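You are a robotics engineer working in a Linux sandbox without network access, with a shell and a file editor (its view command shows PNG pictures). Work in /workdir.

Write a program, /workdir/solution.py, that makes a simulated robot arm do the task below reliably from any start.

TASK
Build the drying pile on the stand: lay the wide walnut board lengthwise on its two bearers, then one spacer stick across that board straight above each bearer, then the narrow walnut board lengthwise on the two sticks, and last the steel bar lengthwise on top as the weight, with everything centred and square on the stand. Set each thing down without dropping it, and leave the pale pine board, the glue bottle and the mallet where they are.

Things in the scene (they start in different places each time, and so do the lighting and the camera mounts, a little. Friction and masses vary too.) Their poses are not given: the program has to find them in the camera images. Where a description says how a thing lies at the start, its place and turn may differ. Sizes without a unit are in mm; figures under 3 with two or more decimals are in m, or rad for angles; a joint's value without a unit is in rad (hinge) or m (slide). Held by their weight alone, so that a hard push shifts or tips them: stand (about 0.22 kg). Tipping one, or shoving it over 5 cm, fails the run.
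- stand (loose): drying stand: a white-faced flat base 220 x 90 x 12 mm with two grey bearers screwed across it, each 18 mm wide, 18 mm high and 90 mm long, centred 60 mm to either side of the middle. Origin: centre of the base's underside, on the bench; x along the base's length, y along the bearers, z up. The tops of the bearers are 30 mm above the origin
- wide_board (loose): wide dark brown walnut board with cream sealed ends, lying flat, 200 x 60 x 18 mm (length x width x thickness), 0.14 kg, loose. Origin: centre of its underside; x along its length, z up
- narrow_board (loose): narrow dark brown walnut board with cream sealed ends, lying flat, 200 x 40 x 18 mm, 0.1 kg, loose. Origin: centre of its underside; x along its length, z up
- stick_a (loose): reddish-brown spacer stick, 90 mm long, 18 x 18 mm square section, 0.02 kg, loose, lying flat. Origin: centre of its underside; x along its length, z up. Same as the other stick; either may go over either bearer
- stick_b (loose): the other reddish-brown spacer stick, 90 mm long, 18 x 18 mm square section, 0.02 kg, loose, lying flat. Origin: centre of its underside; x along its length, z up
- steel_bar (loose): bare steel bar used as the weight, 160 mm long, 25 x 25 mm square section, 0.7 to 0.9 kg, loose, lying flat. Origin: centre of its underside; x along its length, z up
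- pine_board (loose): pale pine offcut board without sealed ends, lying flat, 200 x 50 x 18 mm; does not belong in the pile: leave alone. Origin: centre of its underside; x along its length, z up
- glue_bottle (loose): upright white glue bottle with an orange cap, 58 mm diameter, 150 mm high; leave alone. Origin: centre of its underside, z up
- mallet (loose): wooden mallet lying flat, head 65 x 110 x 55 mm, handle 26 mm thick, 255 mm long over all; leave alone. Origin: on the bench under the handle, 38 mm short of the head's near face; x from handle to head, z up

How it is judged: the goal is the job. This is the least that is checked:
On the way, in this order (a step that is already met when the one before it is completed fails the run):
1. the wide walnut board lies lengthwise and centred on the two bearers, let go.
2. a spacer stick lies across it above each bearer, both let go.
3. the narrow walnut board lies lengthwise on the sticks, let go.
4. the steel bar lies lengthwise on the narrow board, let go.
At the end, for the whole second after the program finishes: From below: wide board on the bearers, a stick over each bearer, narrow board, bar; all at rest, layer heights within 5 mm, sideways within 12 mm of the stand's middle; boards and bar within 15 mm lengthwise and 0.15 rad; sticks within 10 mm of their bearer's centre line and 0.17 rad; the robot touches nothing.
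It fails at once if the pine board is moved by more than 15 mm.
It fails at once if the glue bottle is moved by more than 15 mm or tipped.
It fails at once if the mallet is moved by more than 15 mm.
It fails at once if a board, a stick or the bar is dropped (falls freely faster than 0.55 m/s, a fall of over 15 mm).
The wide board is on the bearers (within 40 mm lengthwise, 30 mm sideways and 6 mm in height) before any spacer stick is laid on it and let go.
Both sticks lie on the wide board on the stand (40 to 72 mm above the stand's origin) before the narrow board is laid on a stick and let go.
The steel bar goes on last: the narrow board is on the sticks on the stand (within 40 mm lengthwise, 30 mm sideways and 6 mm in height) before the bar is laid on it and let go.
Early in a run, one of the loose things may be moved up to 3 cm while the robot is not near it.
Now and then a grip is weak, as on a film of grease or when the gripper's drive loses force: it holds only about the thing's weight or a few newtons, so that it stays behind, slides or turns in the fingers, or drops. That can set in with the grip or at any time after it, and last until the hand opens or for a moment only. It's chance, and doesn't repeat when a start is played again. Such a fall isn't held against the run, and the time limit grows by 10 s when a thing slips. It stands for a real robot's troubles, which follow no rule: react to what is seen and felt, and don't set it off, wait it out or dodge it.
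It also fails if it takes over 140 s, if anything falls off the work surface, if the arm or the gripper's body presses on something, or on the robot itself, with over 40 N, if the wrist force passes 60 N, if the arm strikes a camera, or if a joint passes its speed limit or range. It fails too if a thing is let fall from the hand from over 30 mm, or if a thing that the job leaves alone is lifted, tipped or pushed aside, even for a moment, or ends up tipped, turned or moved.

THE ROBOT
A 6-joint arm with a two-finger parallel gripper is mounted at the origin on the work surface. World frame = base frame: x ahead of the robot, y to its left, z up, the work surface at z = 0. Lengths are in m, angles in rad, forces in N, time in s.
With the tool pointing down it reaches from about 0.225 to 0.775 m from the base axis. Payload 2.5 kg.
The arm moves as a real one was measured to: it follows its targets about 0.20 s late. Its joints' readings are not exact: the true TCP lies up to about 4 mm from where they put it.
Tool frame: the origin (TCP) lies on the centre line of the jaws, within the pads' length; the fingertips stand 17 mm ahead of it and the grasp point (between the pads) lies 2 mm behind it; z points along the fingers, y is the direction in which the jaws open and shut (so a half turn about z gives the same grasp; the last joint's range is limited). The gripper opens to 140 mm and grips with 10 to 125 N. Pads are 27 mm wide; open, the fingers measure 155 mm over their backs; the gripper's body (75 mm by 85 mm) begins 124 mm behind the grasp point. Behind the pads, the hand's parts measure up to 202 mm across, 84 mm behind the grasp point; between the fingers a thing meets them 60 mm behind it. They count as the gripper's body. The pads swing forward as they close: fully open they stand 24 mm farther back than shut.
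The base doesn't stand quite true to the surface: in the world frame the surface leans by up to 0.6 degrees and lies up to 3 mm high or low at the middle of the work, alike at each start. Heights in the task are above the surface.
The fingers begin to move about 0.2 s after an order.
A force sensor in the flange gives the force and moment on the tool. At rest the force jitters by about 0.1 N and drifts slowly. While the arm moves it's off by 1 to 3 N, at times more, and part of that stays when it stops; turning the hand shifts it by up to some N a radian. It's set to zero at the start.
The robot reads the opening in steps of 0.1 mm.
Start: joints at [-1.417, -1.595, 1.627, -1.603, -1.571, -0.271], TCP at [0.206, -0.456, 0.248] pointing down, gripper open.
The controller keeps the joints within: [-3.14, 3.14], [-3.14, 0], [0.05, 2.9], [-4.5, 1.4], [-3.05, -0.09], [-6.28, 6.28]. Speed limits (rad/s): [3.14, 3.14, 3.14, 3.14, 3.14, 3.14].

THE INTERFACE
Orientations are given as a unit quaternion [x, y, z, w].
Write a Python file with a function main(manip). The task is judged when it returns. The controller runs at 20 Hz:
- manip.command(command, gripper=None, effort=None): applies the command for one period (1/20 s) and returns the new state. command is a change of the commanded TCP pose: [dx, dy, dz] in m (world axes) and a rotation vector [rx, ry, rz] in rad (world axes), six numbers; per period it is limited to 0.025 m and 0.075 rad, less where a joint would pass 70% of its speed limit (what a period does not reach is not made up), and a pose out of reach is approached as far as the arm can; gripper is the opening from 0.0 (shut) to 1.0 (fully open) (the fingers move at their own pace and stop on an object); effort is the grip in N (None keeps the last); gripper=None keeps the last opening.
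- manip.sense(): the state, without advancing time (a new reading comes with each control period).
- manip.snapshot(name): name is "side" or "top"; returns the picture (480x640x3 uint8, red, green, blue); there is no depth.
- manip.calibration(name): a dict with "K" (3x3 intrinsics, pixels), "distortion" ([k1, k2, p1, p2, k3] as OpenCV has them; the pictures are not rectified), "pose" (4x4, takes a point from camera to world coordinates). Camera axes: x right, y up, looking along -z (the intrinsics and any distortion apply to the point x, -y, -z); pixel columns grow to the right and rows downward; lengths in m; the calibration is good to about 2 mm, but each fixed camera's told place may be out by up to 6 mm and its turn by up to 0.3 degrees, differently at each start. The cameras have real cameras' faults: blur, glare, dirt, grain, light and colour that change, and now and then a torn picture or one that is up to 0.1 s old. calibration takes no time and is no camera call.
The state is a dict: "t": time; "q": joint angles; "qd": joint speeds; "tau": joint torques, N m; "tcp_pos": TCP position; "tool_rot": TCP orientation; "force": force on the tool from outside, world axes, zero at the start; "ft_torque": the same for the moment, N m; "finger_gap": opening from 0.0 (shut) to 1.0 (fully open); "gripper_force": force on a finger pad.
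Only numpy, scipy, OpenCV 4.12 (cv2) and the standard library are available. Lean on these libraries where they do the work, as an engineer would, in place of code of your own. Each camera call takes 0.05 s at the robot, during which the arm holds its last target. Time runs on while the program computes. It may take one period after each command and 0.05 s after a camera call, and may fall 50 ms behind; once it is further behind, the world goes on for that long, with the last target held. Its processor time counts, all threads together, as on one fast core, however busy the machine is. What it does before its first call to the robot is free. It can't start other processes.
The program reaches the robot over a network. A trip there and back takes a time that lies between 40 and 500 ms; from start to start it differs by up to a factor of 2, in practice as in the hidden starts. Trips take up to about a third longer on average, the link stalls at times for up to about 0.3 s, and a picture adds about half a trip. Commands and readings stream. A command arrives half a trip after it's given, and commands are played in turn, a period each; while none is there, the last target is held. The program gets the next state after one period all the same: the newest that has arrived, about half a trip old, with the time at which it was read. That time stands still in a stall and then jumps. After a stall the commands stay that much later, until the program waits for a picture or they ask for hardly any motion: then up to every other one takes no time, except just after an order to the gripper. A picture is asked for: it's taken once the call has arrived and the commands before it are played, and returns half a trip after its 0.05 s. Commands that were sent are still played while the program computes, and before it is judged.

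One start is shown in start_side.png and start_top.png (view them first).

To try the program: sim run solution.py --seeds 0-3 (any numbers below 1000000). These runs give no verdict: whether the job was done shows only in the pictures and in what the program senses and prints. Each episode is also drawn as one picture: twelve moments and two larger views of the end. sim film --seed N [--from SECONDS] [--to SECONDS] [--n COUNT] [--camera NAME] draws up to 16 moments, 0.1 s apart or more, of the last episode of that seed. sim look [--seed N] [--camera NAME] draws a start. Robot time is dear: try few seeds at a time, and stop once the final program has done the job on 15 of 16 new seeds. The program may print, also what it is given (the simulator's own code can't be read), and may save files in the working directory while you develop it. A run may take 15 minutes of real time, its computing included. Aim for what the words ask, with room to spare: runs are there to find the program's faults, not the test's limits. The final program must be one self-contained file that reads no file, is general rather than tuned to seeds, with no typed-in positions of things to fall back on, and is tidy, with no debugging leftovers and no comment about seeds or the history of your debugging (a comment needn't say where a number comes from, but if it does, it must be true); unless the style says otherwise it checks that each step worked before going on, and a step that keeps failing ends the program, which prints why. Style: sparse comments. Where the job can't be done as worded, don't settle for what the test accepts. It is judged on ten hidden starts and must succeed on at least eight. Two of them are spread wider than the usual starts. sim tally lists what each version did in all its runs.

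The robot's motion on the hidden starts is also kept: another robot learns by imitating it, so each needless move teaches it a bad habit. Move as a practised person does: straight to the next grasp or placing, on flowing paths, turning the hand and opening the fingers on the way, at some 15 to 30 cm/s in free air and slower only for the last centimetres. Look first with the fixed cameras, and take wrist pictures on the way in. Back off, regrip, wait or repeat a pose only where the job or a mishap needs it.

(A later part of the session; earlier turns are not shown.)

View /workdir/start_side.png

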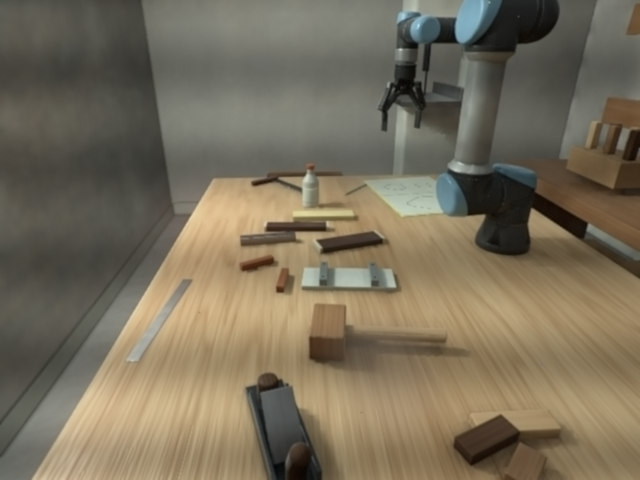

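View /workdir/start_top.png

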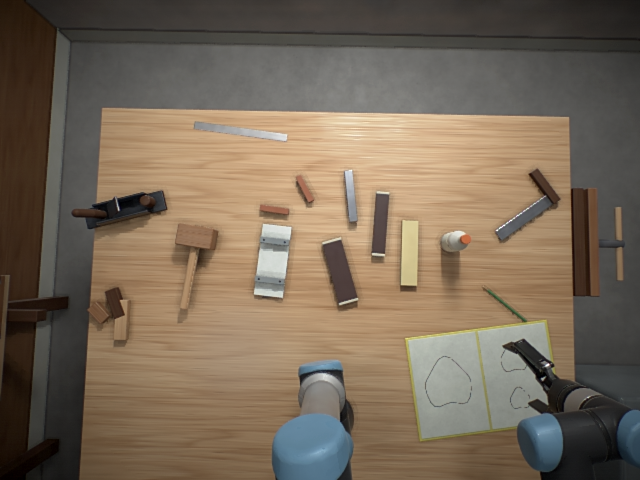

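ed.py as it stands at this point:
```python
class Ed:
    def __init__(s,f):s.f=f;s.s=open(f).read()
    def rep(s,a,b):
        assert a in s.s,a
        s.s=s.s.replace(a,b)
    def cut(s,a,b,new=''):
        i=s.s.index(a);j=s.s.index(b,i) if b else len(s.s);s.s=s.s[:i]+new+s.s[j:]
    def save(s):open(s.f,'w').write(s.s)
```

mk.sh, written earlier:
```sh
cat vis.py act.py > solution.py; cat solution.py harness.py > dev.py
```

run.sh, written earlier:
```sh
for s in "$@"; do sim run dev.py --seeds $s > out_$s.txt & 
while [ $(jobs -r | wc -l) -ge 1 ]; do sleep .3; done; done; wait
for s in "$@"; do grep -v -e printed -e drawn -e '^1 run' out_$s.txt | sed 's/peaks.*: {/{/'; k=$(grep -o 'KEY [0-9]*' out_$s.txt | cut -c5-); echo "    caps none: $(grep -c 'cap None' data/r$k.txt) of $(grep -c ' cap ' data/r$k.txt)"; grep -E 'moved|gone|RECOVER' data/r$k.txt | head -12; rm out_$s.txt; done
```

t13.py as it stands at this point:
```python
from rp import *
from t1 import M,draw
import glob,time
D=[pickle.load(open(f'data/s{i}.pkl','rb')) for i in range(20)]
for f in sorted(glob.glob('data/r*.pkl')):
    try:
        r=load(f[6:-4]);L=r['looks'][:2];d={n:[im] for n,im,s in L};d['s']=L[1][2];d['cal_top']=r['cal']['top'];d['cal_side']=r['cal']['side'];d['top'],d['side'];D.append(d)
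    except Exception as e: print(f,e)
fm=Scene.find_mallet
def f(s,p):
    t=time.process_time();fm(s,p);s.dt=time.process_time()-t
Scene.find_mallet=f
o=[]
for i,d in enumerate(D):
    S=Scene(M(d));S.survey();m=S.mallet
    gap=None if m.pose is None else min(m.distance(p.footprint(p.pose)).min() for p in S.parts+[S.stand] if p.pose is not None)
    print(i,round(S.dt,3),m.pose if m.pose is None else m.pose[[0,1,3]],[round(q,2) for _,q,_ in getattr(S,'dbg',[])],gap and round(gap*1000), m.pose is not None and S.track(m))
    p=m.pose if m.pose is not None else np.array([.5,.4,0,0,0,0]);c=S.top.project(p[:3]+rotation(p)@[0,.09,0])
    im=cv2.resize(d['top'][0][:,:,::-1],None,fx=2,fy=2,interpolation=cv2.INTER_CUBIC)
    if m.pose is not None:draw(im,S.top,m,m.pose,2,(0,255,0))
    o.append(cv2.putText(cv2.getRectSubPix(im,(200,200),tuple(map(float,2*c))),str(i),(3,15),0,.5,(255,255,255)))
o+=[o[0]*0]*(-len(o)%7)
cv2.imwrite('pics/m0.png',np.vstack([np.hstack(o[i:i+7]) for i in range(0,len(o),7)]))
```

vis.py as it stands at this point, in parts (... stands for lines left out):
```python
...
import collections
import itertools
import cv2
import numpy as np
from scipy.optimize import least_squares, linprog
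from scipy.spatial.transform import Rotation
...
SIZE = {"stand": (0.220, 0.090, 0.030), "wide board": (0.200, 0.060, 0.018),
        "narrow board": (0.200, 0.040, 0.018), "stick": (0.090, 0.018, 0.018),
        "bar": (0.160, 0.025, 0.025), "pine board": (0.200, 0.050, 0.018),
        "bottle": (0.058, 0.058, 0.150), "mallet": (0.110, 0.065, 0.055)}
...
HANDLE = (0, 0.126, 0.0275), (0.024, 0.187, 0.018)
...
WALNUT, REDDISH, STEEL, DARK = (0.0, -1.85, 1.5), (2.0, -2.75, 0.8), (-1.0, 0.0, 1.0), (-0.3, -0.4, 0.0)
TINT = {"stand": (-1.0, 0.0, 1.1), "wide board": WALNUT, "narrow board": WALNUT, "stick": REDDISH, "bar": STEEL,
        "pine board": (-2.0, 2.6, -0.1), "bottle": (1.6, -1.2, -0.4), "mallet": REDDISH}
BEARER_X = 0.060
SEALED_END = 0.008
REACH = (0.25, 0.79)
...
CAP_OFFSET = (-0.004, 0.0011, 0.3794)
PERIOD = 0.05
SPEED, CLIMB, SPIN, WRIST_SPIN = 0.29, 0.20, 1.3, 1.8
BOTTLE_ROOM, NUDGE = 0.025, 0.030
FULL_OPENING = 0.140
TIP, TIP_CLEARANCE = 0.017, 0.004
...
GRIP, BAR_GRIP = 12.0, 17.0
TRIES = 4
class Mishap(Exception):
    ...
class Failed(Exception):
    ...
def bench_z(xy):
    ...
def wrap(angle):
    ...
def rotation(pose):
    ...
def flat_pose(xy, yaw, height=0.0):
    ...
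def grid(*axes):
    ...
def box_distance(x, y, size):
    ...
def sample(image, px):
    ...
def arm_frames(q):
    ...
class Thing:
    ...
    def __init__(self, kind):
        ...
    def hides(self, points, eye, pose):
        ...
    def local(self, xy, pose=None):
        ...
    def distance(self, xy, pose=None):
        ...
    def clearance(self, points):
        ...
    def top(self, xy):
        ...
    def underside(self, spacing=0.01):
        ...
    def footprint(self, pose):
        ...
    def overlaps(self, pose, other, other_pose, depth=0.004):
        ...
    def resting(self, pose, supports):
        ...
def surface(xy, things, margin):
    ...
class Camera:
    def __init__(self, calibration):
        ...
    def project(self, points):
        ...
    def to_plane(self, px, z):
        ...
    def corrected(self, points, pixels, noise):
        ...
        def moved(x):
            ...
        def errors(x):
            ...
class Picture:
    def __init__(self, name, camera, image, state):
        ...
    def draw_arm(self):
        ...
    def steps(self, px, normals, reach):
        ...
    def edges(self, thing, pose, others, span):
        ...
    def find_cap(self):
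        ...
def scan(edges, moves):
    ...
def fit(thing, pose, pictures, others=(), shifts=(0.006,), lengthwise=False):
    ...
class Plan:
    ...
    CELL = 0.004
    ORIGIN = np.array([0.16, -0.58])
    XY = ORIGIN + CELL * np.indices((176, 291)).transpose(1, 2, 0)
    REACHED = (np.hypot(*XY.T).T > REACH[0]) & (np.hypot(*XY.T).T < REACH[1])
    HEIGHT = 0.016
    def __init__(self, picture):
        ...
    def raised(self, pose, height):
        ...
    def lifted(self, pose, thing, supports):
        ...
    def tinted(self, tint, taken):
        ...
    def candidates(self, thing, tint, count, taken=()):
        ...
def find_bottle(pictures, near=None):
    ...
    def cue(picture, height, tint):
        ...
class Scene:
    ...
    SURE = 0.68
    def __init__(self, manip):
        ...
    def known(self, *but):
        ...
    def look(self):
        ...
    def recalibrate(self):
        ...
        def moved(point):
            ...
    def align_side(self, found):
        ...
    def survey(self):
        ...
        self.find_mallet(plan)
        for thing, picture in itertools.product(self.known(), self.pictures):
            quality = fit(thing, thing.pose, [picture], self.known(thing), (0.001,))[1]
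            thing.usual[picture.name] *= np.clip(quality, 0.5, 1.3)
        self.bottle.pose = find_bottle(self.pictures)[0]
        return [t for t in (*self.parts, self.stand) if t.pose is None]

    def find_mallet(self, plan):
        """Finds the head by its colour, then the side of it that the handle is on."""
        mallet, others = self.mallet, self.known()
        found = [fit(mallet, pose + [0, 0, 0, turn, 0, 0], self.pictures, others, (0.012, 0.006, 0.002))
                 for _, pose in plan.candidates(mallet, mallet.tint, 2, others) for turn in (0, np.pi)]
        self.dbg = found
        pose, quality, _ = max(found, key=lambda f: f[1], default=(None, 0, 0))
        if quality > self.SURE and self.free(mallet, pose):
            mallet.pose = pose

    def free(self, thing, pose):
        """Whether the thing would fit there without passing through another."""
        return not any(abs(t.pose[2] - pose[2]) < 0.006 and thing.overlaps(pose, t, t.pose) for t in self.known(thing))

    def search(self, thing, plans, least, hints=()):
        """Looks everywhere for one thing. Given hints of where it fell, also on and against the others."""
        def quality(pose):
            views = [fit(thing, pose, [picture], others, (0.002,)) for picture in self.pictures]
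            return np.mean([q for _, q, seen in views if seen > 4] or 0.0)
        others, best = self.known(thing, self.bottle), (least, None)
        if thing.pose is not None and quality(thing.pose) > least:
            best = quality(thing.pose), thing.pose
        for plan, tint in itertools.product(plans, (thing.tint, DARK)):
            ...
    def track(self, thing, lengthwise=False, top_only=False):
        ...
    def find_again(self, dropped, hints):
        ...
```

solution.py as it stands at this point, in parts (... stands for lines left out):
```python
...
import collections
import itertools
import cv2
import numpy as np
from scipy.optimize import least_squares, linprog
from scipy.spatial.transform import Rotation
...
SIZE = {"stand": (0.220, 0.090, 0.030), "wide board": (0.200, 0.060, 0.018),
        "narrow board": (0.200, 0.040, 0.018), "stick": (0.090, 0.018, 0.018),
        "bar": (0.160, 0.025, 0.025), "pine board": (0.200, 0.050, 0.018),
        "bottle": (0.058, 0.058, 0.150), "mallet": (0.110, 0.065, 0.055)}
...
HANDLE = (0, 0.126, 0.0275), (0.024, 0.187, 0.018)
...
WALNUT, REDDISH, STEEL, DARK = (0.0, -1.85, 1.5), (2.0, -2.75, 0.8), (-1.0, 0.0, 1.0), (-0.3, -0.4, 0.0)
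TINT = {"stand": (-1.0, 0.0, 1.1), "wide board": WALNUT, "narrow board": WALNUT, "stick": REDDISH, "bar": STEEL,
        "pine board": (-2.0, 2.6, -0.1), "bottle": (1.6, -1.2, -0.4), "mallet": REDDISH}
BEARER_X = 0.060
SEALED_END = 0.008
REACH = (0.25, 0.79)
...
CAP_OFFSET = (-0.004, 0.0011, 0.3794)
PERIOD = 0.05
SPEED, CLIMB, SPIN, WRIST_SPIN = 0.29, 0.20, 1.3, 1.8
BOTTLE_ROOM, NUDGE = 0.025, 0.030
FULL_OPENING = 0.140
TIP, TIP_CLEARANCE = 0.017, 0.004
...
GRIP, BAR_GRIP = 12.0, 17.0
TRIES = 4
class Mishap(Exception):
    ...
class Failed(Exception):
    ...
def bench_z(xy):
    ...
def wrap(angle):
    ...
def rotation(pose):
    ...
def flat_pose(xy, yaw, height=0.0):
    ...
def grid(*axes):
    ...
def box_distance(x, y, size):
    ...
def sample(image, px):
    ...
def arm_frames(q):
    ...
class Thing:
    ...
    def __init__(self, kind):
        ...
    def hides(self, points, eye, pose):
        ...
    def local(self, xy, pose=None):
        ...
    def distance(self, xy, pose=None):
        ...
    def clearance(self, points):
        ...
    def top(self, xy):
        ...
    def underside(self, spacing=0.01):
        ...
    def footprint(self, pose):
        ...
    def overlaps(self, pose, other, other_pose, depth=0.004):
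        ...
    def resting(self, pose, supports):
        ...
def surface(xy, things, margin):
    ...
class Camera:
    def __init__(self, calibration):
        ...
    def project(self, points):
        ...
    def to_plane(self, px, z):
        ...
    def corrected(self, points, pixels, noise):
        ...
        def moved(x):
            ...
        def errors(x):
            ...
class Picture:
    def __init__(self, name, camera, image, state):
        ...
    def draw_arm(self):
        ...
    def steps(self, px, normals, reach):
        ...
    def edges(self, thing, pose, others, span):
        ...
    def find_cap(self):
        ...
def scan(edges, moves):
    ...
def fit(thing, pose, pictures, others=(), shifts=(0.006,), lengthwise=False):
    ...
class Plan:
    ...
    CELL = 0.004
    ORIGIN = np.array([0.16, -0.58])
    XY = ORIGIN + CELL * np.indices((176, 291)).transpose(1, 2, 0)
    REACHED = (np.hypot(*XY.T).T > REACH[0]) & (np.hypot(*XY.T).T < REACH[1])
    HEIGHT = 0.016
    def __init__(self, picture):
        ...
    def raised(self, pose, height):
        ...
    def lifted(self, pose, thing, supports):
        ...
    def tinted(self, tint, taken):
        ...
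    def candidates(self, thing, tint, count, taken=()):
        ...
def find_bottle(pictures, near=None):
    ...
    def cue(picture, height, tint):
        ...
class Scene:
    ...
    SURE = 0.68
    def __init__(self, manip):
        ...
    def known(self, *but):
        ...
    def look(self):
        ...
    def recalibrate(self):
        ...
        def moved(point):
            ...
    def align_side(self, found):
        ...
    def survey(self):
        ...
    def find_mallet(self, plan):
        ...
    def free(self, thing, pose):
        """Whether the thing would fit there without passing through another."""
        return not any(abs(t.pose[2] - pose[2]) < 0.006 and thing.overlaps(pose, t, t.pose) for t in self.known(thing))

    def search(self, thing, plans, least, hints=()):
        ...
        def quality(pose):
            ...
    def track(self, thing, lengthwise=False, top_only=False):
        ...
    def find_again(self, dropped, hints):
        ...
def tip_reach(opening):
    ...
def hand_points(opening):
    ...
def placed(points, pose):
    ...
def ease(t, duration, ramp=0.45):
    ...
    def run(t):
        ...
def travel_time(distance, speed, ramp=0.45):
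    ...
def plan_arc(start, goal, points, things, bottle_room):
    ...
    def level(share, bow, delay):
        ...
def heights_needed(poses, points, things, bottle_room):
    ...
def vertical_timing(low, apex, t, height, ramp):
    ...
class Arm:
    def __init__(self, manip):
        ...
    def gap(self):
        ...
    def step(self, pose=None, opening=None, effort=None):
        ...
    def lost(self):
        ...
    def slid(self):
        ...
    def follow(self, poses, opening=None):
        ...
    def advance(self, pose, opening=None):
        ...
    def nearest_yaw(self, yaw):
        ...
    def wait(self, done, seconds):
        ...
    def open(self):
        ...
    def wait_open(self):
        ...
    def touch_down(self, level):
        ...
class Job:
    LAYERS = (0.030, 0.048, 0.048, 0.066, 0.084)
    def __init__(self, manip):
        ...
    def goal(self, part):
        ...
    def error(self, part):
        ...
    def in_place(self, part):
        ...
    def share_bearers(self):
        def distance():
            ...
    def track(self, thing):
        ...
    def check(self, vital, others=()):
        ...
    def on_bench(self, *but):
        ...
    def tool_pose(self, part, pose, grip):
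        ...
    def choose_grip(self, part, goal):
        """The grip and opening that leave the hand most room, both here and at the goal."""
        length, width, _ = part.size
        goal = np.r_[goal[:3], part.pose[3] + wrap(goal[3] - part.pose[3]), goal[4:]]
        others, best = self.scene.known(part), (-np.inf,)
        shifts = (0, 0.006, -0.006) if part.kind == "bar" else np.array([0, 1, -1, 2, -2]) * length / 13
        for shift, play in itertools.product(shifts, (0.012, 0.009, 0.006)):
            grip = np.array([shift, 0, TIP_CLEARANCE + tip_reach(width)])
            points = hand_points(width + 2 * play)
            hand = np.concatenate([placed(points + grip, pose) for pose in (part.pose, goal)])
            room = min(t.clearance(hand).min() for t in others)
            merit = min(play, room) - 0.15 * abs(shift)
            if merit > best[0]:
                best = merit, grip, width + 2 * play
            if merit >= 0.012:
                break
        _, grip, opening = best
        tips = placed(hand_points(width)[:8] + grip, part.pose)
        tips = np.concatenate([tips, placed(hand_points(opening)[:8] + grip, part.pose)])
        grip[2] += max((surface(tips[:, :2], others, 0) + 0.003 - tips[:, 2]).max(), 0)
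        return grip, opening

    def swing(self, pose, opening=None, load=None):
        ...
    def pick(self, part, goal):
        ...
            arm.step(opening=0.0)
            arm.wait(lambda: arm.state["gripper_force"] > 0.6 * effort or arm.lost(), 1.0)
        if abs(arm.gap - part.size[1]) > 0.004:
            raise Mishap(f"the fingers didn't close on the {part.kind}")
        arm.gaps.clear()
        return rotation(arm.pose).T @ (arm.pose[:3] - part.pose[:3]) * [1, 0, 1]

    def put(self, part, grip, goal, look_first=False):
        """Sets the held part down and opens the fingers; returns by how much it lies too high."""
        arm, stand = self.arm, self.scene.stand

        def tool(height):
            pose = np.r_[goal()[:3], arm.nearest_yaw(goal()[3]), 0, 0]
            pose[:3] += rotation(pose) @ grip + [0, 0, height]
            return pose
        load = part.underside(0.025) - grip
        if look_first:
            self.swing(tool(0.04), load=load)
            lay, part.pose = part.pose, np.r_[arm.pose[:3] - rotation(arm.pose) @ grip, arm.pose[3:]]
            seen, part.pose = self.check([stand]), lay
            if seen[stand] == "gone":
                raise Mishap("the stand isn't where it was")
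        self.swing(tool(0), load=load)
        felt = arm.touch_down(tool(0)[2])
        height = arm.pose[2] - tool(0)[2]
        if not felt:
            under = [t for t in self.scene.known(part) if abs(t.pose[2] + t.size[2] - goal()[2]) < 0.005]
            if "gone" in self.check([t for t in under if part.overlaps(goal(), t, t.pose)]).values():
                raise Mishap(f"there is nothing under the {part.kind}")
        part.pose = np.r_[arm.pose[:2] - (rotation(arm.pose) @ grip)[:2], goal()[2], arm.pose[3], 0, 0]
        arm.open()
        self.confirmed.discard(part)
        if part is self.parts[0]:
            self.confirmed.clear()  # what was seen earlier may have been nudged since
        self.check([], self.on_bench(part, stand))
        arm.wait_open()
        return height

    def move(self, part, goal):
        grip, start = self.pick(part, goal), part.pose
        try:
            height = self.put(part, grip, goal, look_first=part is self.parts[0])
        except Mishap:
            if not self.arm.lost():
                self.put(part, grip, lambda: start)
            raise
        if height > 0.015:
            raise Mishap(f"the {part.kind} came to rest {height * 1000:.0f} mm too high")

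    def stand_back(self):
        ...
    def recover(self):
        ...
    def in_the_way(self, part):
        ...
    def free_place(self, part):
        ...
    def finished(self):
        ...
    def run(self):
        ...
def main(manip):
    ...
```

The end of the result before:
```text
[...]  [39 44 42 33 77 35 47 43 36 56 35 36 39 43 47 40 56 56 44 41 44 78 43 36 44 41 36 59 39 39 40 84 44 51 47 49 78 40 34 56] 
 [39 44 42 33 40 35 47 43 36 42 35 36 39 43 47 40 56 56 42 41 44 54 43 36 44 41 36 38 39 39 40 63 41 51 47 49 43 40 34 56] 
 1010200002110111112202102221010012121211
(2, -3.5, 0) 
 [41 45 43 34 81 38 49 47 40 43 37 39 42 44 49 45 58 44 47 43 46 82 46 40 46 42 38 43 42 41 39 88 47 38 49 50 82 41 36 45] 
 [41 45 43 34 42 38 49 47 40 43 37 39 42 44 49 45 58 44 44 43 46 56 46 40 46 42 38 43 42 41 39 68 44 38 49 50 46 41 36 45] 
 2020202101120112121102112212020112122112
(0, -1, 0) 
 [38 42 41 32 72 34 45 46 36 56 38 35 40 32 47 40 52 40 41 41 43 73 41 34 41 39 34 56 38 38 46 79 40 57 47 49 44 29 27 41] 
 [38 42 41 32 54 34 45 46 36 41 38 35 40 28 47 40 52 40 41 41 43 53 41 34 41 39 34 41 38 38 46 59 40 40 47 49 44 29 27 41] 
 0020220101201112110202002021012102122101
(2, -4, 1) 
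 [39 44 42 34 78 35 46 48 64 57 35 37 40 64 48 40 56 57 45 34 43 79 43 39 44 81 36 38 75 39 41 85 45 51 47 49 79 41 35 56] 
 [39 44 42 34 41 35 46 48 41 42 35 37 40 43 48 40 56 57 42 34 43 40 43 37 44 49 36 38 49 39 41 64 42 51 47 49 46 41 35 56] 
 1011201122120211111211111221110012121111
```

```bash
cd /workdir && cat > t14.py <<'E'
exec(open('t13.py').read().split('fm=Scene')[0])
SS=[]
Scene.find_mallet=lambda s,p:None
for d in D:
    S=Scene(M(d));S.survey();SS.append((S,Plan(S.pictures[0]),Plan(S.pictures[1])))
for tint,pl,sh in [((2,-2.75,.8),1,(.024,.012,.004)),((1.6,-1.2,-.4),1,(.024,.012,.004)),((1.6,-1.2,-.4),0,(.016,.004)),((2,-2.75,.8),0,(.02,.004)),((2,-2.75,.6),0,(.02,.004)),((1.8,-2,.2),0,(.02,.004))]:
    m=Thing('mallet');Q=[];R=[];W=[];t0=time.process_time()
    for S,*plan in SS:
        o=[t for t in S.known(S.bottle)]
        c=plan[pl].candidates(m,np.float32(tint),3,o)
        F=[fit(m,p+[0,0,0,t,0,0],S.pictures,o,sh) for _,p in c for t in(0,np.pi)]
        q=[f[1] for f in F] or [0];k=int(np.argmax(q));Q.append(q[k]);R.append(k//2)
    print(tint,pl,(time.process_time()-t0)/40,'\n',(np.array(Q)*100).astype(int),'\n',''.join(map(str,R)))
E
python3 t14.py
```

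```text
data/r459492.pkl pickle data was truncated
(2, -2.75, 0.8) 1 0.379021457075 
 [46 34 55 39 48 40 46 64 53 41 48 34 32 50 53 58 56 45 61 42 34 48 35 33 46 34 41 43 46 34 33 48 61 41 52 58 57 42 48 57] 
 2112210221101211220221200021001110101011
(1.6, -1.2, -0.4) 1 0.40649371989999994 
 [37 33 44 37 41 40 46 46 46 41 32 34 31 36 38 48 41 48 42 39 32 44 33 33 49 27 40 42 57 46 29 44 42 41 39 56 46 44 41 45] 
 2122210001202002010211202011220100202210
(1.6, -1.2, -0.4) 0 0.11292393900000022 
 [58 45 34 31 71 59 60 46 53 54 64 56 54 39 62 75 66 56 40 65 38 71 34 57 77 65 59 53 65 58 62 75 41 63 62 57 71 42 64 57] 
 0010020200010000000010010020000012000200
(2, -2.75, 0.8) 0 0.12916334382500025 
 [58 37 70 32 71 59 60 61 53 54 65 55 63 43 62 75 66 57 37 65 33 71 56 56 77 65 59 55 66 58 65 75 42 62 61 57 71 42 64 57] 
 0101000002000200000000200002000020000100
(2, -2.75, 0.6) 0 0.17928159404999988 
 [57 37 70 32 71 53 59 40 53 54 64 29 64 54 62 75 65 56 39 65 44 71 50 56 77 65 31 55 66 59 64 75 39 51 61 57 71 42 64 56] 
 0000020202020100011000110020010011000200
(1.8, -2, 0.2) 0 0.16148991089999995 
 [58 37 70 32 71 59 60 61 52 54 64 56 63 41 62 75 67 56 39 65 38 71 49 56 77 65 59 55 66 58 64 75 39 62 62 57 71 42 64 56] 
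 0100010002000100001000200010000010000200
```

```bash
cd /workdir && cat > t14.py <<'E'
exec(open('t13.py').read().split('fm=Scene')[0])
Scene.find_mallet=lambda s,p:None
o_=[]
for i in (1,3,13,18):
    S=Scene(M(D[i]));S.survey();plan=Plan(S.pictures[0]);m=Thing('mallet');o=S.known(S.bottle)
    print(i,[(round(s,2),p[[0,1,3]]) for s,p in plan.candidates(m,m.tint,4,o)])
    o_.append(np.hstack([cv2.resize(x,None,fx=2,fy=2)[::-1,::-1] for x in(cv2.cvtColor((plan.tinted(m.tint,o)*600).clip(0,255).astype(np.uint8),8),(plan.colour[...,::-1]*200+128).clip(0,255).astype(np.uint8))]))
cv2.imwrite('pics/m0.png',np.vstack(o_))
E
python3 t14.py
```

View /workdir/pics/m0.png

```text
data/r459492.pkl pickle data was truncated
1 [(np.float32(0.22), array([ 0.447, -0.428,  1.309])), (np.float32(0.19), array([0.447, 0.314, 0.   ])), (np.float32(0.17), array([ 0.277, -0.018, -0.785])), (np.float32(0.16), array([ 0.555,  0.423, -0.131]))]
3 [(np.float32(0.33), array([0.626, 0.245, 1.44 ])), (np.float32(0.33), array([0.665, 0.183, 1.44 ])), (np.float32(0.3), array([0.386, 0.415, 0.393])), (np.float32(0.26), array([0.502, 0.392, 0.262]))]
13 [(np.float32(0.19), array([ 0.464, -0.405,  1.309])), (np.float32(0.16), array([ 0.51 , -0.405, -1.178])), (np.float32(0.14), array([ 0.549, -0.158, -1.047])), (np.float32(0.12), array([0.518, 0.423, 1.178]))]
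18 [(np.float32(0.17), array([0.564, 0.383, 0.   ])), (np.float32(0.16), array([0.262, 0.012, 1.44 ])), (np.float32(0.14), array([ 0.541, -0.204, -1.571])), (np.float32(0.14), array([ 0.672,  0.136, -1.571]))]
```

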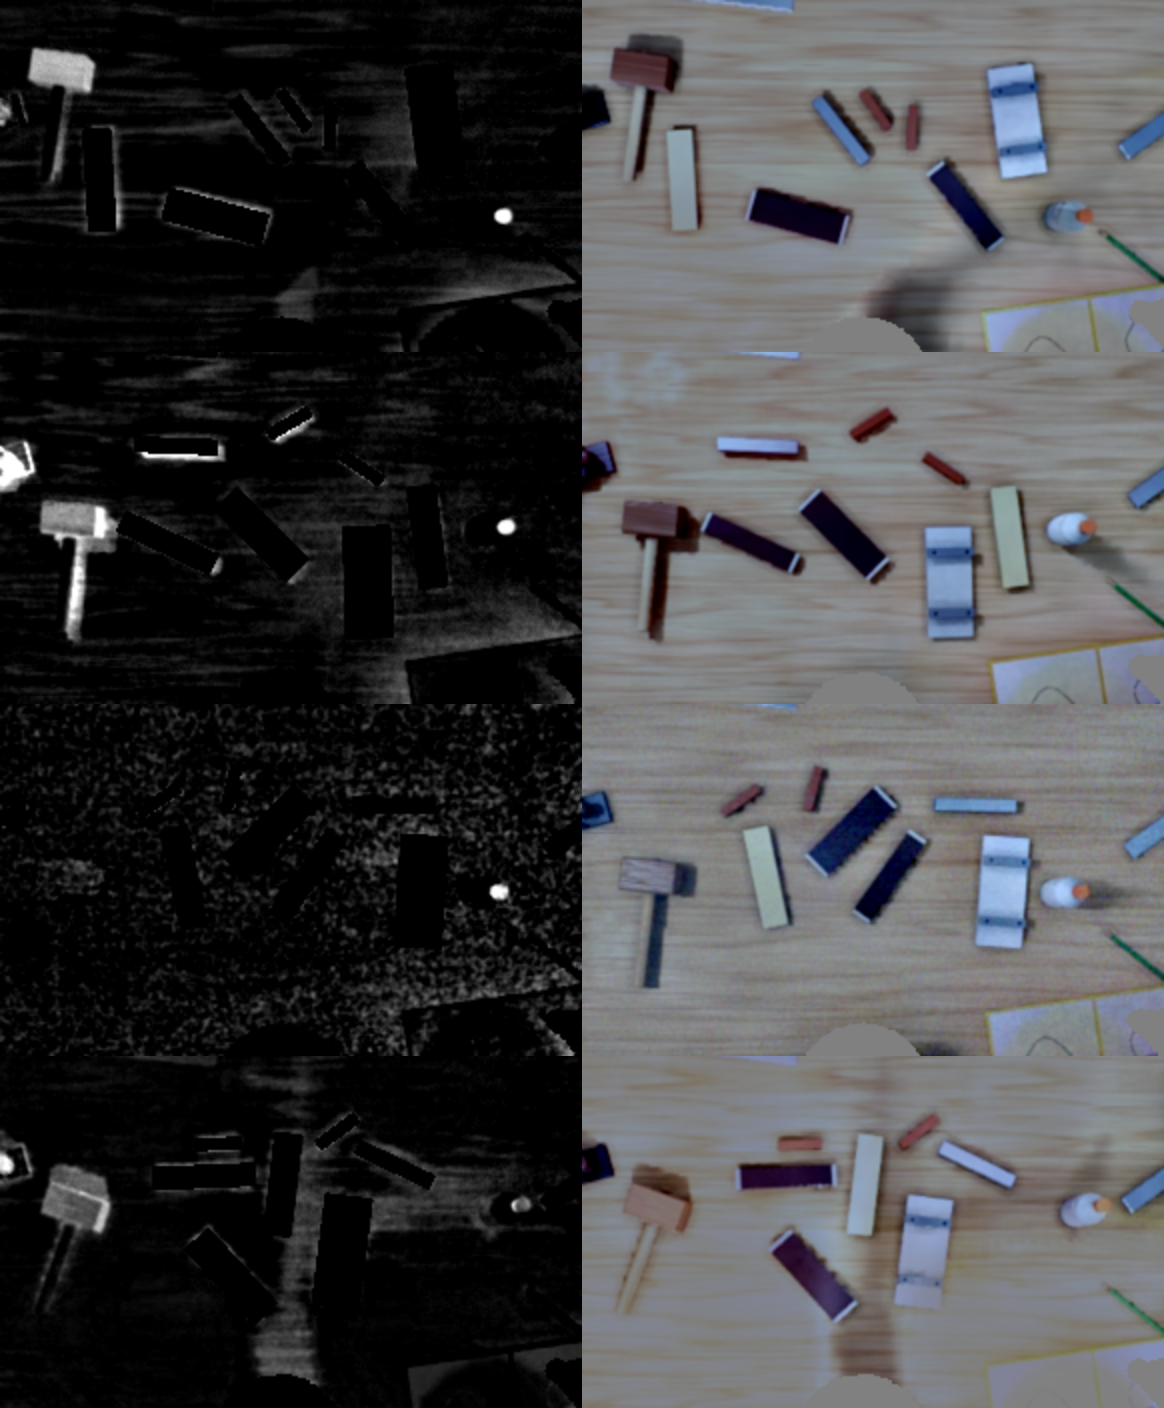

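```bash
cd /workdir && python3 - <<'E'
from ed import Ed
e=Ed('vis.py')
s=open('vis.py').read()
a=s.index('    def find_mallet');b=s.index('    def free(self')
open('vis.py','w').write(s[:a]+'''    def find_mallet(self, plan):
        """Tries the mallet's outline, at every turn, on the strongest patches of its head's colour."""
        mallet, others = self.mallet, self.known()
        patches = cv2.blur(plan.tinted(mallet.tint, others).clip(0, 0.3), (15, 15))
        patches -= cv2.blur(patches, (41, 41))
        self.dbg=[]
        for _ in range(4):
            xy = Plan.XY[np.unravel_index(patches.argmax(), patches.shape)]
            patches[np.hypot(*(Plan.XY - xy).T).T < 0.08] = 0
            starts = [plan.raised(flat_pose(xy, yaw), 0.04) for yaw in np.arange(8) * np.pi / 4]
            pose = max((fit(mallet, p, self.pictures, (), (0.022,)) for p in starts), key=lambda f: f[1])[0]
            pose, quality, _ = fit(mallet, pose, self.pictures, others, (0.01, 0.003))
            self.dbg.append((0,quality,0))
            if quality > 0.48 and self.free(mallet, pose):
                mallet.pose = pose
                return

'''+s[b:])
E
sh mk.sh; sed -i 's/\[round(q,2) for/[round(float(q),2) for/' t13.py; python3 t13.py
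```

View /workdir/pics/m0.png

```text
data/r459492.pkl pickle data was truncated
0 0.418 None [0.27, 0.41, 0.38, 0.3] None False
1 0.113 [0.715 0.434 1.429] [0.55] 208 still
2 0.111 [0.495 0.378 1.6  ] [0.7] 45 still
3 0.102 [ 0.602  0.587 -0.005] [0.67] 213 still
4 0.182 [0.578 0.409 1.328] [0.42, 0.71] 34 still
5 0.336 [0.497 0.439 1.431] [0.4, 0.53] 3 still
6 0.258 [0.655 0.596 0.304] [0.43, 0.42, 0.58] 229 still
7 0.135 [0.66  0.565 0.281] [0.58] 295 still
8 0.226 [0.659 0.548 0.307] [0.35, 0.49] 189 still
9 0.101 [0.57  0.381 1.428] [0.51] 38 moved
10 0.098 [0.501 0.38  1.445] [0.65] 97 still
11 0.113 [0.542 0.41  1.413] [0.56] 135 still
12 0.147 [0.515 0.526 1.659] [0.57] 36 still
13 0.093 [ 0.451 -0.417  2.471] [0.49] 56 still
14 0.103 [0.519 0.451 1.925] [0.61] 171 still
15 0.115 [0.546 0.374 1.387] [0.75] 36 still
16 0.221 [ 0.599  0.582 -0.011] [0.46, 0.6] 184 still
17 0.196 [0.556 0.421 1.832] [0.27, 0.53] 29 still
18 0.408 None [0.42, 0.37, 0.36, 0.41] None False
19 0.129 [0.588 0.41  1.637] [0.65] 92 still
20 0.119 [0.717 0.447 1.372] [0.63] 235 still
21 0.213 [0.578 0.408 1.324] [0.43, 0.72] 34 still
22 0.121 [0.535 0.432 1.599] [0.53] 34 still
23 0.197 [0.542 0.404 1.376] [0.5] 128 still
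24 0.17 [0.545 0.374 1.389] [0.77] 36 still
25 0.175 [0.509 0.477 1.8  ] [0.68] 171 still
26 0.398 [0.501 0.467 1.418] [0.46, 0.59] 31 still
27 0.253 [0.571 0.38  1.428] [0.51] 38 moved
28 0.143 [0.51  0.46  1.993] [0.66] 28 still
29 0.589 [0.509 0.448 1.977] [0.32, 0.41, 0.31, 0.59] 33 still
30 0.147 [0.514 0.531 1.686] [0.64] 40 still
31 0.135 [0.611 0.566 0.045] [0.5] 322 still
32 0.555 None [0.48, 0.36, 0.37, 0.37] None False
33 0.18 [0.445 0.496 1.908] [0.63] 51 still
34 0.132 [0.519 0.452 1.933] [0.62] 171 still
35 0.108 [0.543 0.398 1.64 ] [0.58] 91 still
36 0.119 [0.505 0.394 1.634] [0.71] 43 still
37 0.445 None [0.41, 0.4, 0.39, 0.35] None False
38 0.102 [0.501 0.38  1.444] [0.65] 97 still
39 0.211 [0.554 0.422 1.837] [0.27, 0.52] 29 moved
```

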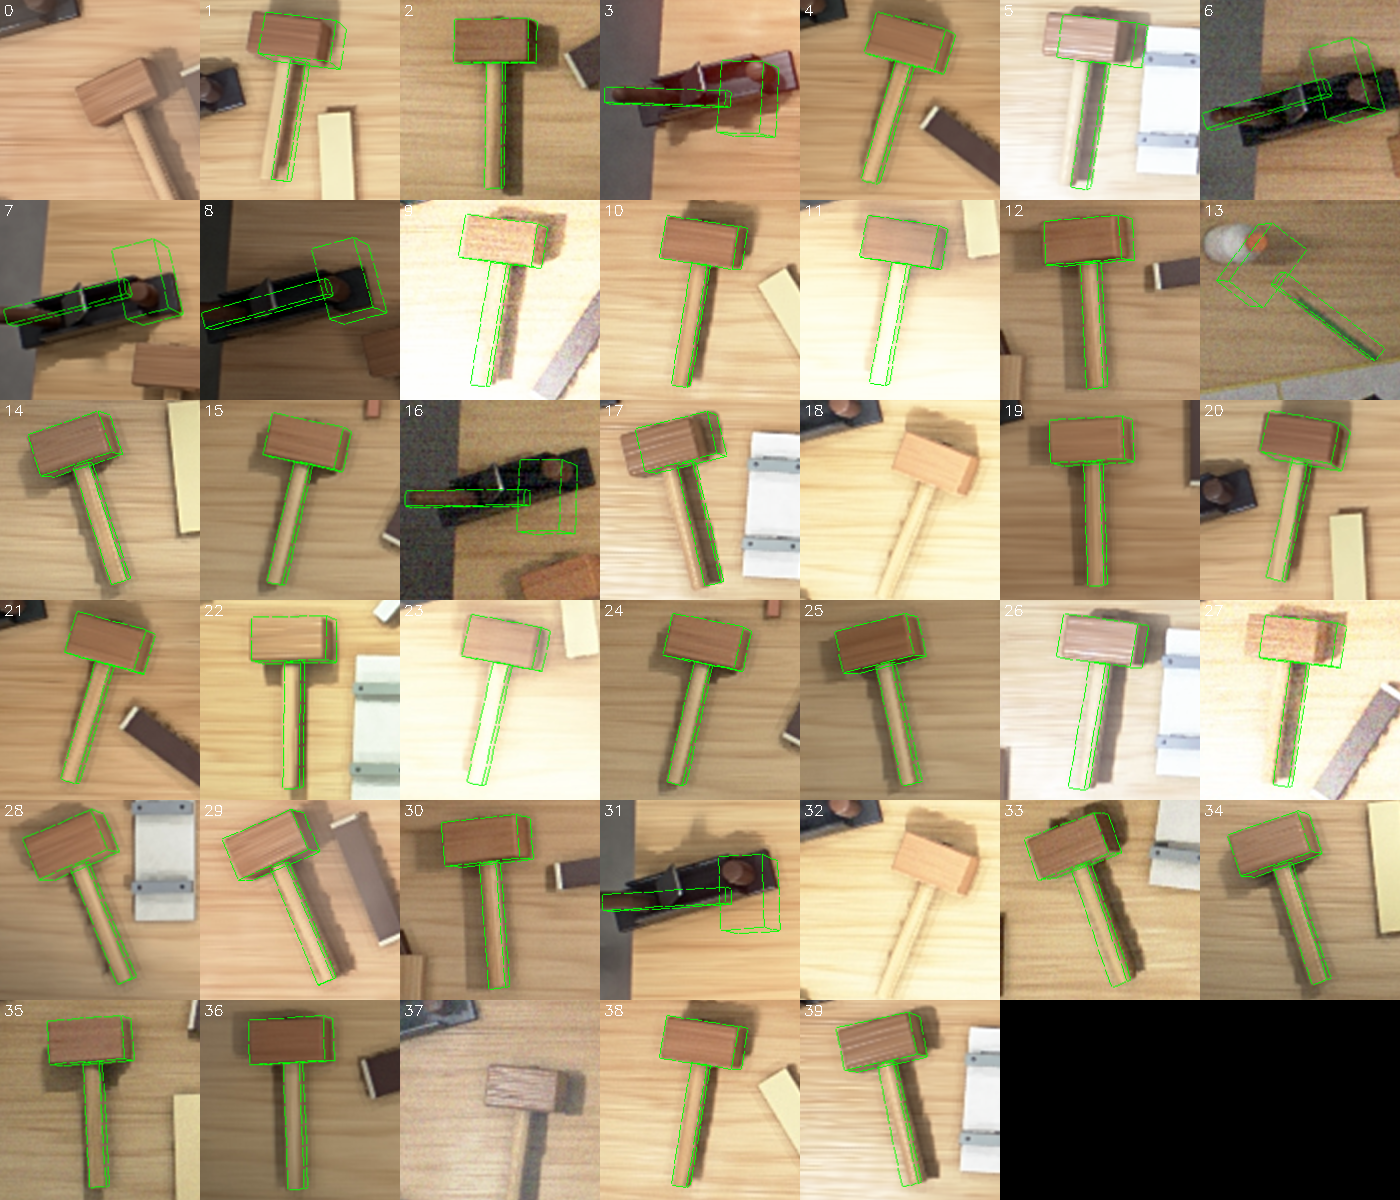

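```bash
cd /workdir && python3 - <<'E'
s=open('vis.py').read()
a=s.index('    def find_mallet');b=s.index('    def free(self')
open('vis.py','w').write(s[:a]+'''    def find_mallet(self, plan):
        """Finds the head by its colour, then the side of it that the handle is on."""
        mallet, others = self.mallet, self.known()
        heads = plan.candidates(mallet, mallet.tint, 4, others)
        self.dbg=[]
        for turns, (_, head) in itertools.product(((0, 2), (1, 3)), heads):
            starts = [head + [0, 0, 0, turn * np.pi / 2, 0, 0] for turn in turns]
            pose = max((fit(mallet, p, self.pictures, others, (0.016,)) for p in starts), key=lambda f: f[1])[0]
            pose, quality, _ = fit(mallet, pose, self.pictures, others, (0.006, 0.002))
            self.dbg.append((0,quality,0))
            if quality > 0.5 and self.free(mallet, pose):
                mallet.pose = pose
                return

'''+s[b:])
E
sh mk.sh; python3 t13.py
```

View /workdir/pics/m0.png

```text
data/r459492.pkl pickle data was truncated
0 0.066 [0.509 0.446 1.971] [0.58] 33 still
1 0.305 None [0.3, 0.38, 0.24, 0.36, 0.43, 0.25, 0.25, 0.32] None False
2 0.047 [0.495 0.378 1.604] [0.7] 45 still
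3 0.394 None [0.27, 0.32, 0.23, 0.37, 0.27, 0.46, 0.29, 0.46] None False
4 0.044 [0.578 0.409 1.328] [0.71] 34 still
5 0.113 [0.502 0.469 1.428] [0.59] 34 still
6 0.065 [0.552 0.462 1.833] [0.6] 110 still
7 0.064 [0.529 0.507 1.527] [0.59] 221 still
8 0.067 [0.557 0.451 1.856] [0.54] 59 still
9 0.15 [0.553 0.384 1.433] [0.34, 0.28, 0.55] 30 still
10 0.064 [0.501 0.381 1.451] [0.65] 97 still
11 0.042 [0.542 0.41  1.413] [0.57] 135 still
12 0.045 [0.515 0.531 1.687] [0.64] 40 still
13 0.184 [0.517 0.44  1.421] [0.33, 0.4, 0.43, 0.56] 126 still
14 0.05 [0.52  0.453 1.932] [0.63] 172 still
15 0.05 [0.546 0.374 1.385] [0.76] 35 still
16 0.052 [0.461 0.549 1.898] [0.67] 61 still
17 0.054 [0.548 0.446 1.811] [0.57] 60 still
18 0.438 None [0.37, 0.32, 0.31, 0.32, 0.48, 0.21, 0.29, 0.46] None False
19 0.066 [0.587 0.411 1.642] [0.66] 92 still
20 0.3 None [0.33, 0.28, 0.1, 0.26, 0.29, 0.39, 0.2, 0.32] None False
21 0.044 [0.579 0.408 1.326] [0.72] 34 still
22 0.099 [0.536 0.438 1.627] [0.26, 0.36, 0.56] 39 still
23 0.04 [0.542 0.41  1.417] [0.57] 135 still
24 0.035 [0.546 0.374 1.388] [0.78] 36 still
25 0.038 [0.509 0.477 1.8  ] [0.69] 171 still
26 0.125 [0.502 0.469 1.425] [0.59] 33 still
27 0.262 [0.554 0.383 1.43 ] [0.37, 0.3, 0.55] 31 still
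28 0.051 [0.51  0.46  1.996] [0.67] 27 still
29 0.048 [0.509 0.447 1.972] [0.59] 33 still
30 0.039 [0.515 0.532 1.694] [0.65] 41 still
31 0.047 [0.476 0.349 1.292] [0.75] 76 still
32 0.265 None [0.37, 0.31, 0.31, 0.39, 0.35, 0.28, 0.23, 0.46] None False
33 0.067 [0.445 0.496 1.908] [0.63] 51 still
34 0.043 [0.519 0.452 1.932] [0.62] 171 still
35 0.057 [0.543 0.398 1.645] [0.58] 91 still
36 0.068 [0.505 0.394 1.636] [0.72] 43 still
37 0.124 [0.516 0.441 1.425] [0.37, 0.43, 0.38, 0.57] 129 still
38 0.051 [0.501 0.38  1.447] [0.65] 97 still
39 0.062 [0.548 0.446 1.807] [0.57] 60 still
```

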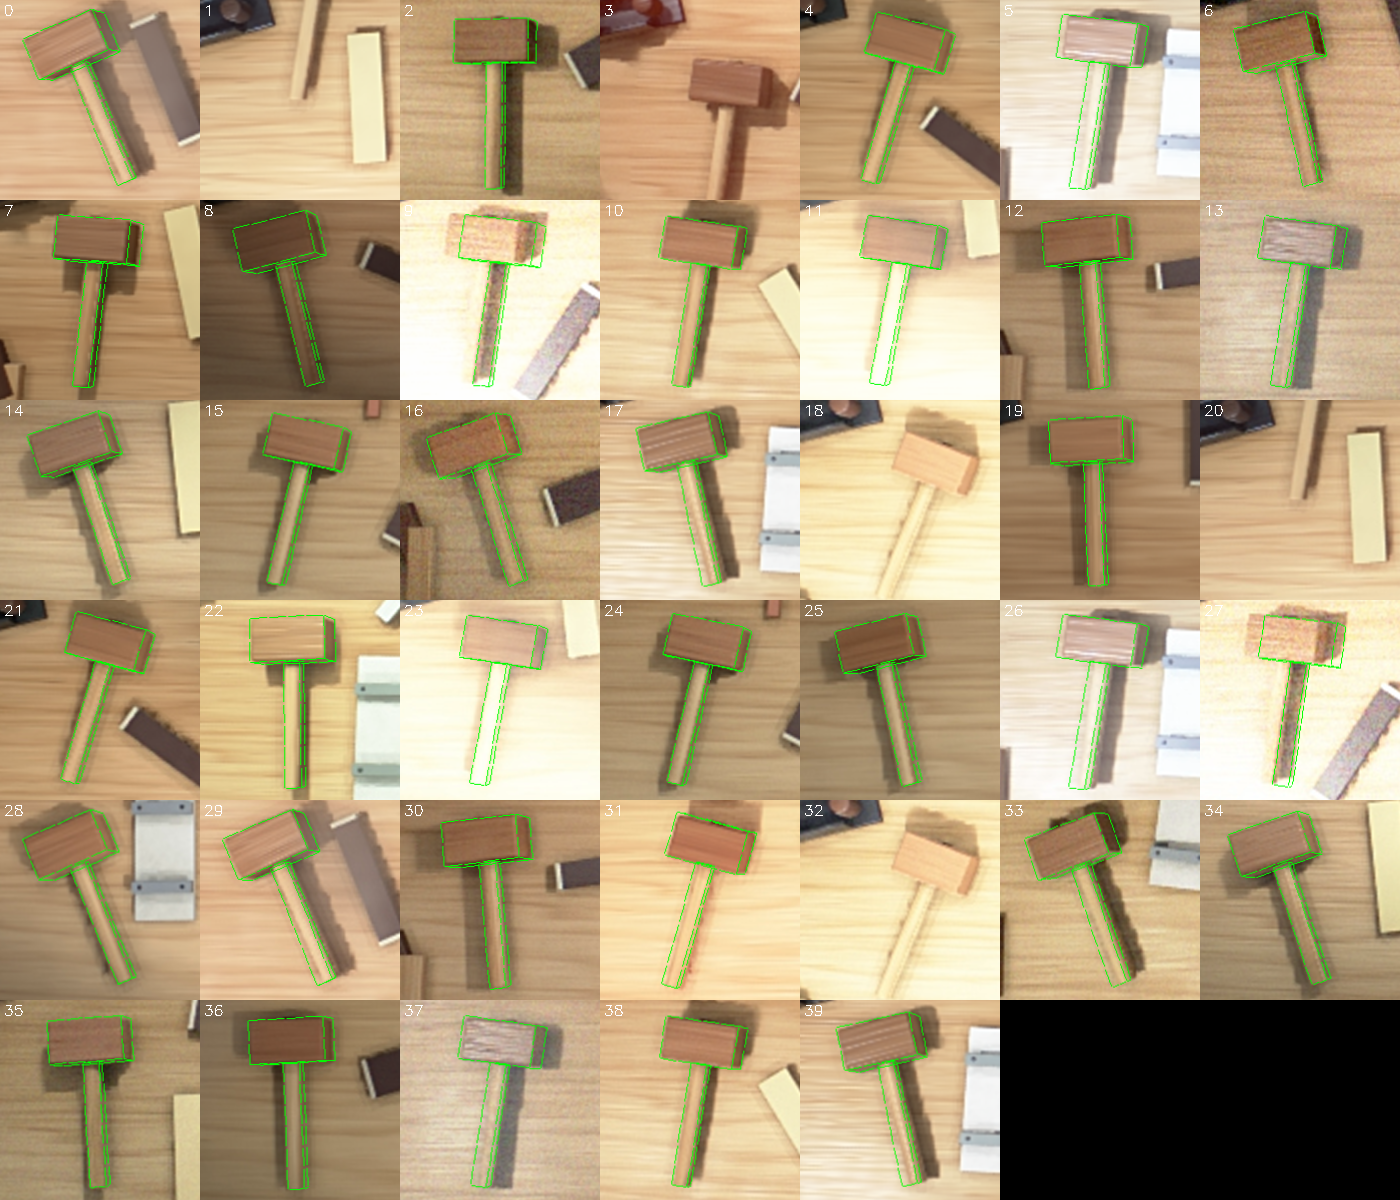

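```bash
cd /workdir && python3 - <<'E'
from ed import Ed
s=open('vis.py').read()
a=s.index('    def find_mallet');b=s.index('    def free(self')
open('vis.py','w').write(s[:a]+'''    def find_mallet(self, plan):
        """Finds the head by its colour, then the side of it that the handle is on."""
        mallet, others = self.mallet, self.known()
        for _, head in plan.candidates(mallet, mallet.tint, 4, others):
            starts = head, head + [0, 0, 0, np.pi, 0, 0]
            pose = max((fit(mallet, p, self.pictures, others, (0.016,)) for p in starts), key=lambda f: f[1])[0]
            pose, quality, _ = fit(mallet, pose, self.pictures, others, (0.006, 0.002))
            if quality > 0.5 and self.free(mallet, pose):
                mallet.pose = pose
                return

'''+s[b:])
e=Ed('vis.py')
e.rep('''        return not any(abs(t.pose[2] - pose[2]) < 0.006 and thing.overlaps(pose, t, t.pose) for t in self.known(thing))''',
'''        level = [t for t in self.known(thing, self.mallet) if abs(t.pose[2] - pose[2]) < 0.006]
        return not any(thing.overlaps(pose, t, t.pose) for t in level)''')
e.save()
e=Ed('act.py')
e.rep('''        tips = np.concatenate([tips, placed(hand_points(opening)[:8] + grip, part.pose)])
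        grip[2] += max((surface(tips[:, :2], others, 0)''','''        tips = np.concatenate([tips, placed(hand_points(opening)[:8] + grip, part.pose)])
        grip[2] += max((surface(tips[:, :2], self.scene.known(part, self.scene.mallet), 0)''')
e.rep('''    def put(self, part''','''    def sidestep(self, part):
        """Draws a part that lies against the mallet out from under its round handle, which a lift would catch."""
        arm, mallet, outline = self.arm, self.scene.mallet, part.footprint(part.pose)
        if mallet.pose is None or part.pose[2] > 0.02 or mallet.distance(outline).min() > 0.012:
            return
        angles = np.arange(16) * np.pi / 8
        shifts = 0.012 * np.c_[np.cos(angles), np.sin(angles)]
        body = np.concatenate([outline, placed(hand_points(arm.gap)[:8], arm.pose)[:, :2]]) + shifts[:, None]
        room = np.min([t.distance(body).min(1) for t in self.on_bench(part) + [self.scene.bottle]], axis=0)
        move = np.r_[shifts[room.argmax()], 0.002, 0, 0, 0]
        arm.follow(arm.pose + np.outer(ease(np.arange(1, 7) * PERIOD, 6 * PERIOD), move))

    def put(self, part''')
e.rep('''        try:
            height = self.put(part, grip, goal, look''','''        try:
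            self.sidestep(part)
            height = self.put(part, grip, goal, look''')
e.save()
E
sh mk.sh; awk 'length>120' solution.py; python3 t13.py | awk '{print $1,$2,$3,$(NF-1),$NF}' | tr '\n' ';'; grep -n "known(" act.py
```

```text
        grip[2] += max((surface(tips[:, :2], self.scene.known(part, self.scene.mallet), 0) + 0.003 - tips[:, 2]).max(), 0)
data/r459492.pkl pickle data was truncated;0 0.061 [0.509 33 still;1 0.183 None None False;2 0.043 [0.495 45 still;3 0.17 None None False;4 0.041 [0.578 34 still;5 0.083 [0.502 34 still;6 0.043 [0.552 110 still;7 0.036 [0.529 221 still;8 0.039 [0.557 59 still;9 0.106 [0.553 30 still;10 0.039 [0.501 97 still;11 0.037 [0.542 135 still;12 0.043 [0.515 40 still;13 0.123 [0.517 126 still;14 0.041 [0.52 172 still;15 0.034 [0.546 35 still;16 0.039 [0.461 61 still;17 0.044 [0.548 60 still;18 0.128 None None False;19 0.035 [0.587 92 still;20 0.119 None None False;21 0.035 [0.579 34 still;22 0.093 [0.536 39 still;23 0.034 [0.542 135 still;24 0.031 [0.546 36 still;25 0.033 [0.509 171 still;26 0.08 [0.502 33 still;27 0.226 [0.554 31 still;28 0.056 [0.51 27 still;29 0.04 [0.509 33 still;30 0.04 [0.515 41 still;31 0.041 [0.476 76 still;32 0.115 None None False;33 0.034 [0.445 51 still;34 0.034 [0.519 171 still;35 0.03 [0.543 91 still;36 0.034 [0.505 43 still;37 0.113 [0.516 129 still;38 0.044 [0.501 97 still;39 0.032 [0.548 60 still;240:        return [t for t in self.scene.known(self.scene.bottle, *but) if t.pose[2] < 0.02]
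251:        others, best = self.scene.known(part), (-np.inf,)
266:        grip[2] += max((surface(tips[:, :2], self.scene.known(part, self.scene.mallet), 0) + 0.003 - tips[:, 2]).max(), 0)
274:        arm.follow(plan_arc(arm.pose, pose, points, self.scene.known(arm.held), self.bottle_room), opening)
339:            under = [t for t in self.scene.known(part) if abs(t.pose[2] + t.size[2] - goal()[2]) < 0.005]
405:        for thing in scene.known():
```

```bash
cd /workdir && python3 - <<'E'
from ed import Ed
e=Ed('act.py')
e.rep('''        grip[2] += max((surface(tips[:, :2], self.scene.known(part, self.scene.mallet), 0) + 0.003 - tips[:, 2]).max(), 0)''',
'''        floor = surface(tips[:, :2], self.scene.known(part, self.scene.mallet), 0)
        grip[2] += max((floor + 0.003 - tips[:, 2]).max(), 0)''')
e.save()
E
sh mk.sh; awk 'length>120' solution.py; bash run.sh 314; sim tally | tail -1
```

```text
seed 314: ran (33.9 s, 0.9 s of it while the program computed)
  {'wrist_N': 14.44, 'joint_speed': 0.44}
    The pile is built.
    FINAL wide board [ 1.8  1.5 -0.  -6. ] 0.96 22
    FINAL stick [ 1.2  1.5 -0.   0. ] 0.93 11
    FINAL stick [-1.  -1.4 -0.  17.7] 0.98 11
    FINAL narrow board [ 1.4 -2.8 -0.  -4. ] 0.78 34
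    FINAL bar [ 0.6  0.6 -0.  -5. ] 0.96 31
    KEY 462292 19.27 touch stick -9 gap 17.4 grip 12.0
    caps none: 1 of 16
 5.48     moved stick [ 8.9 16.   4.4]
The program as it stands hasn't run.
```

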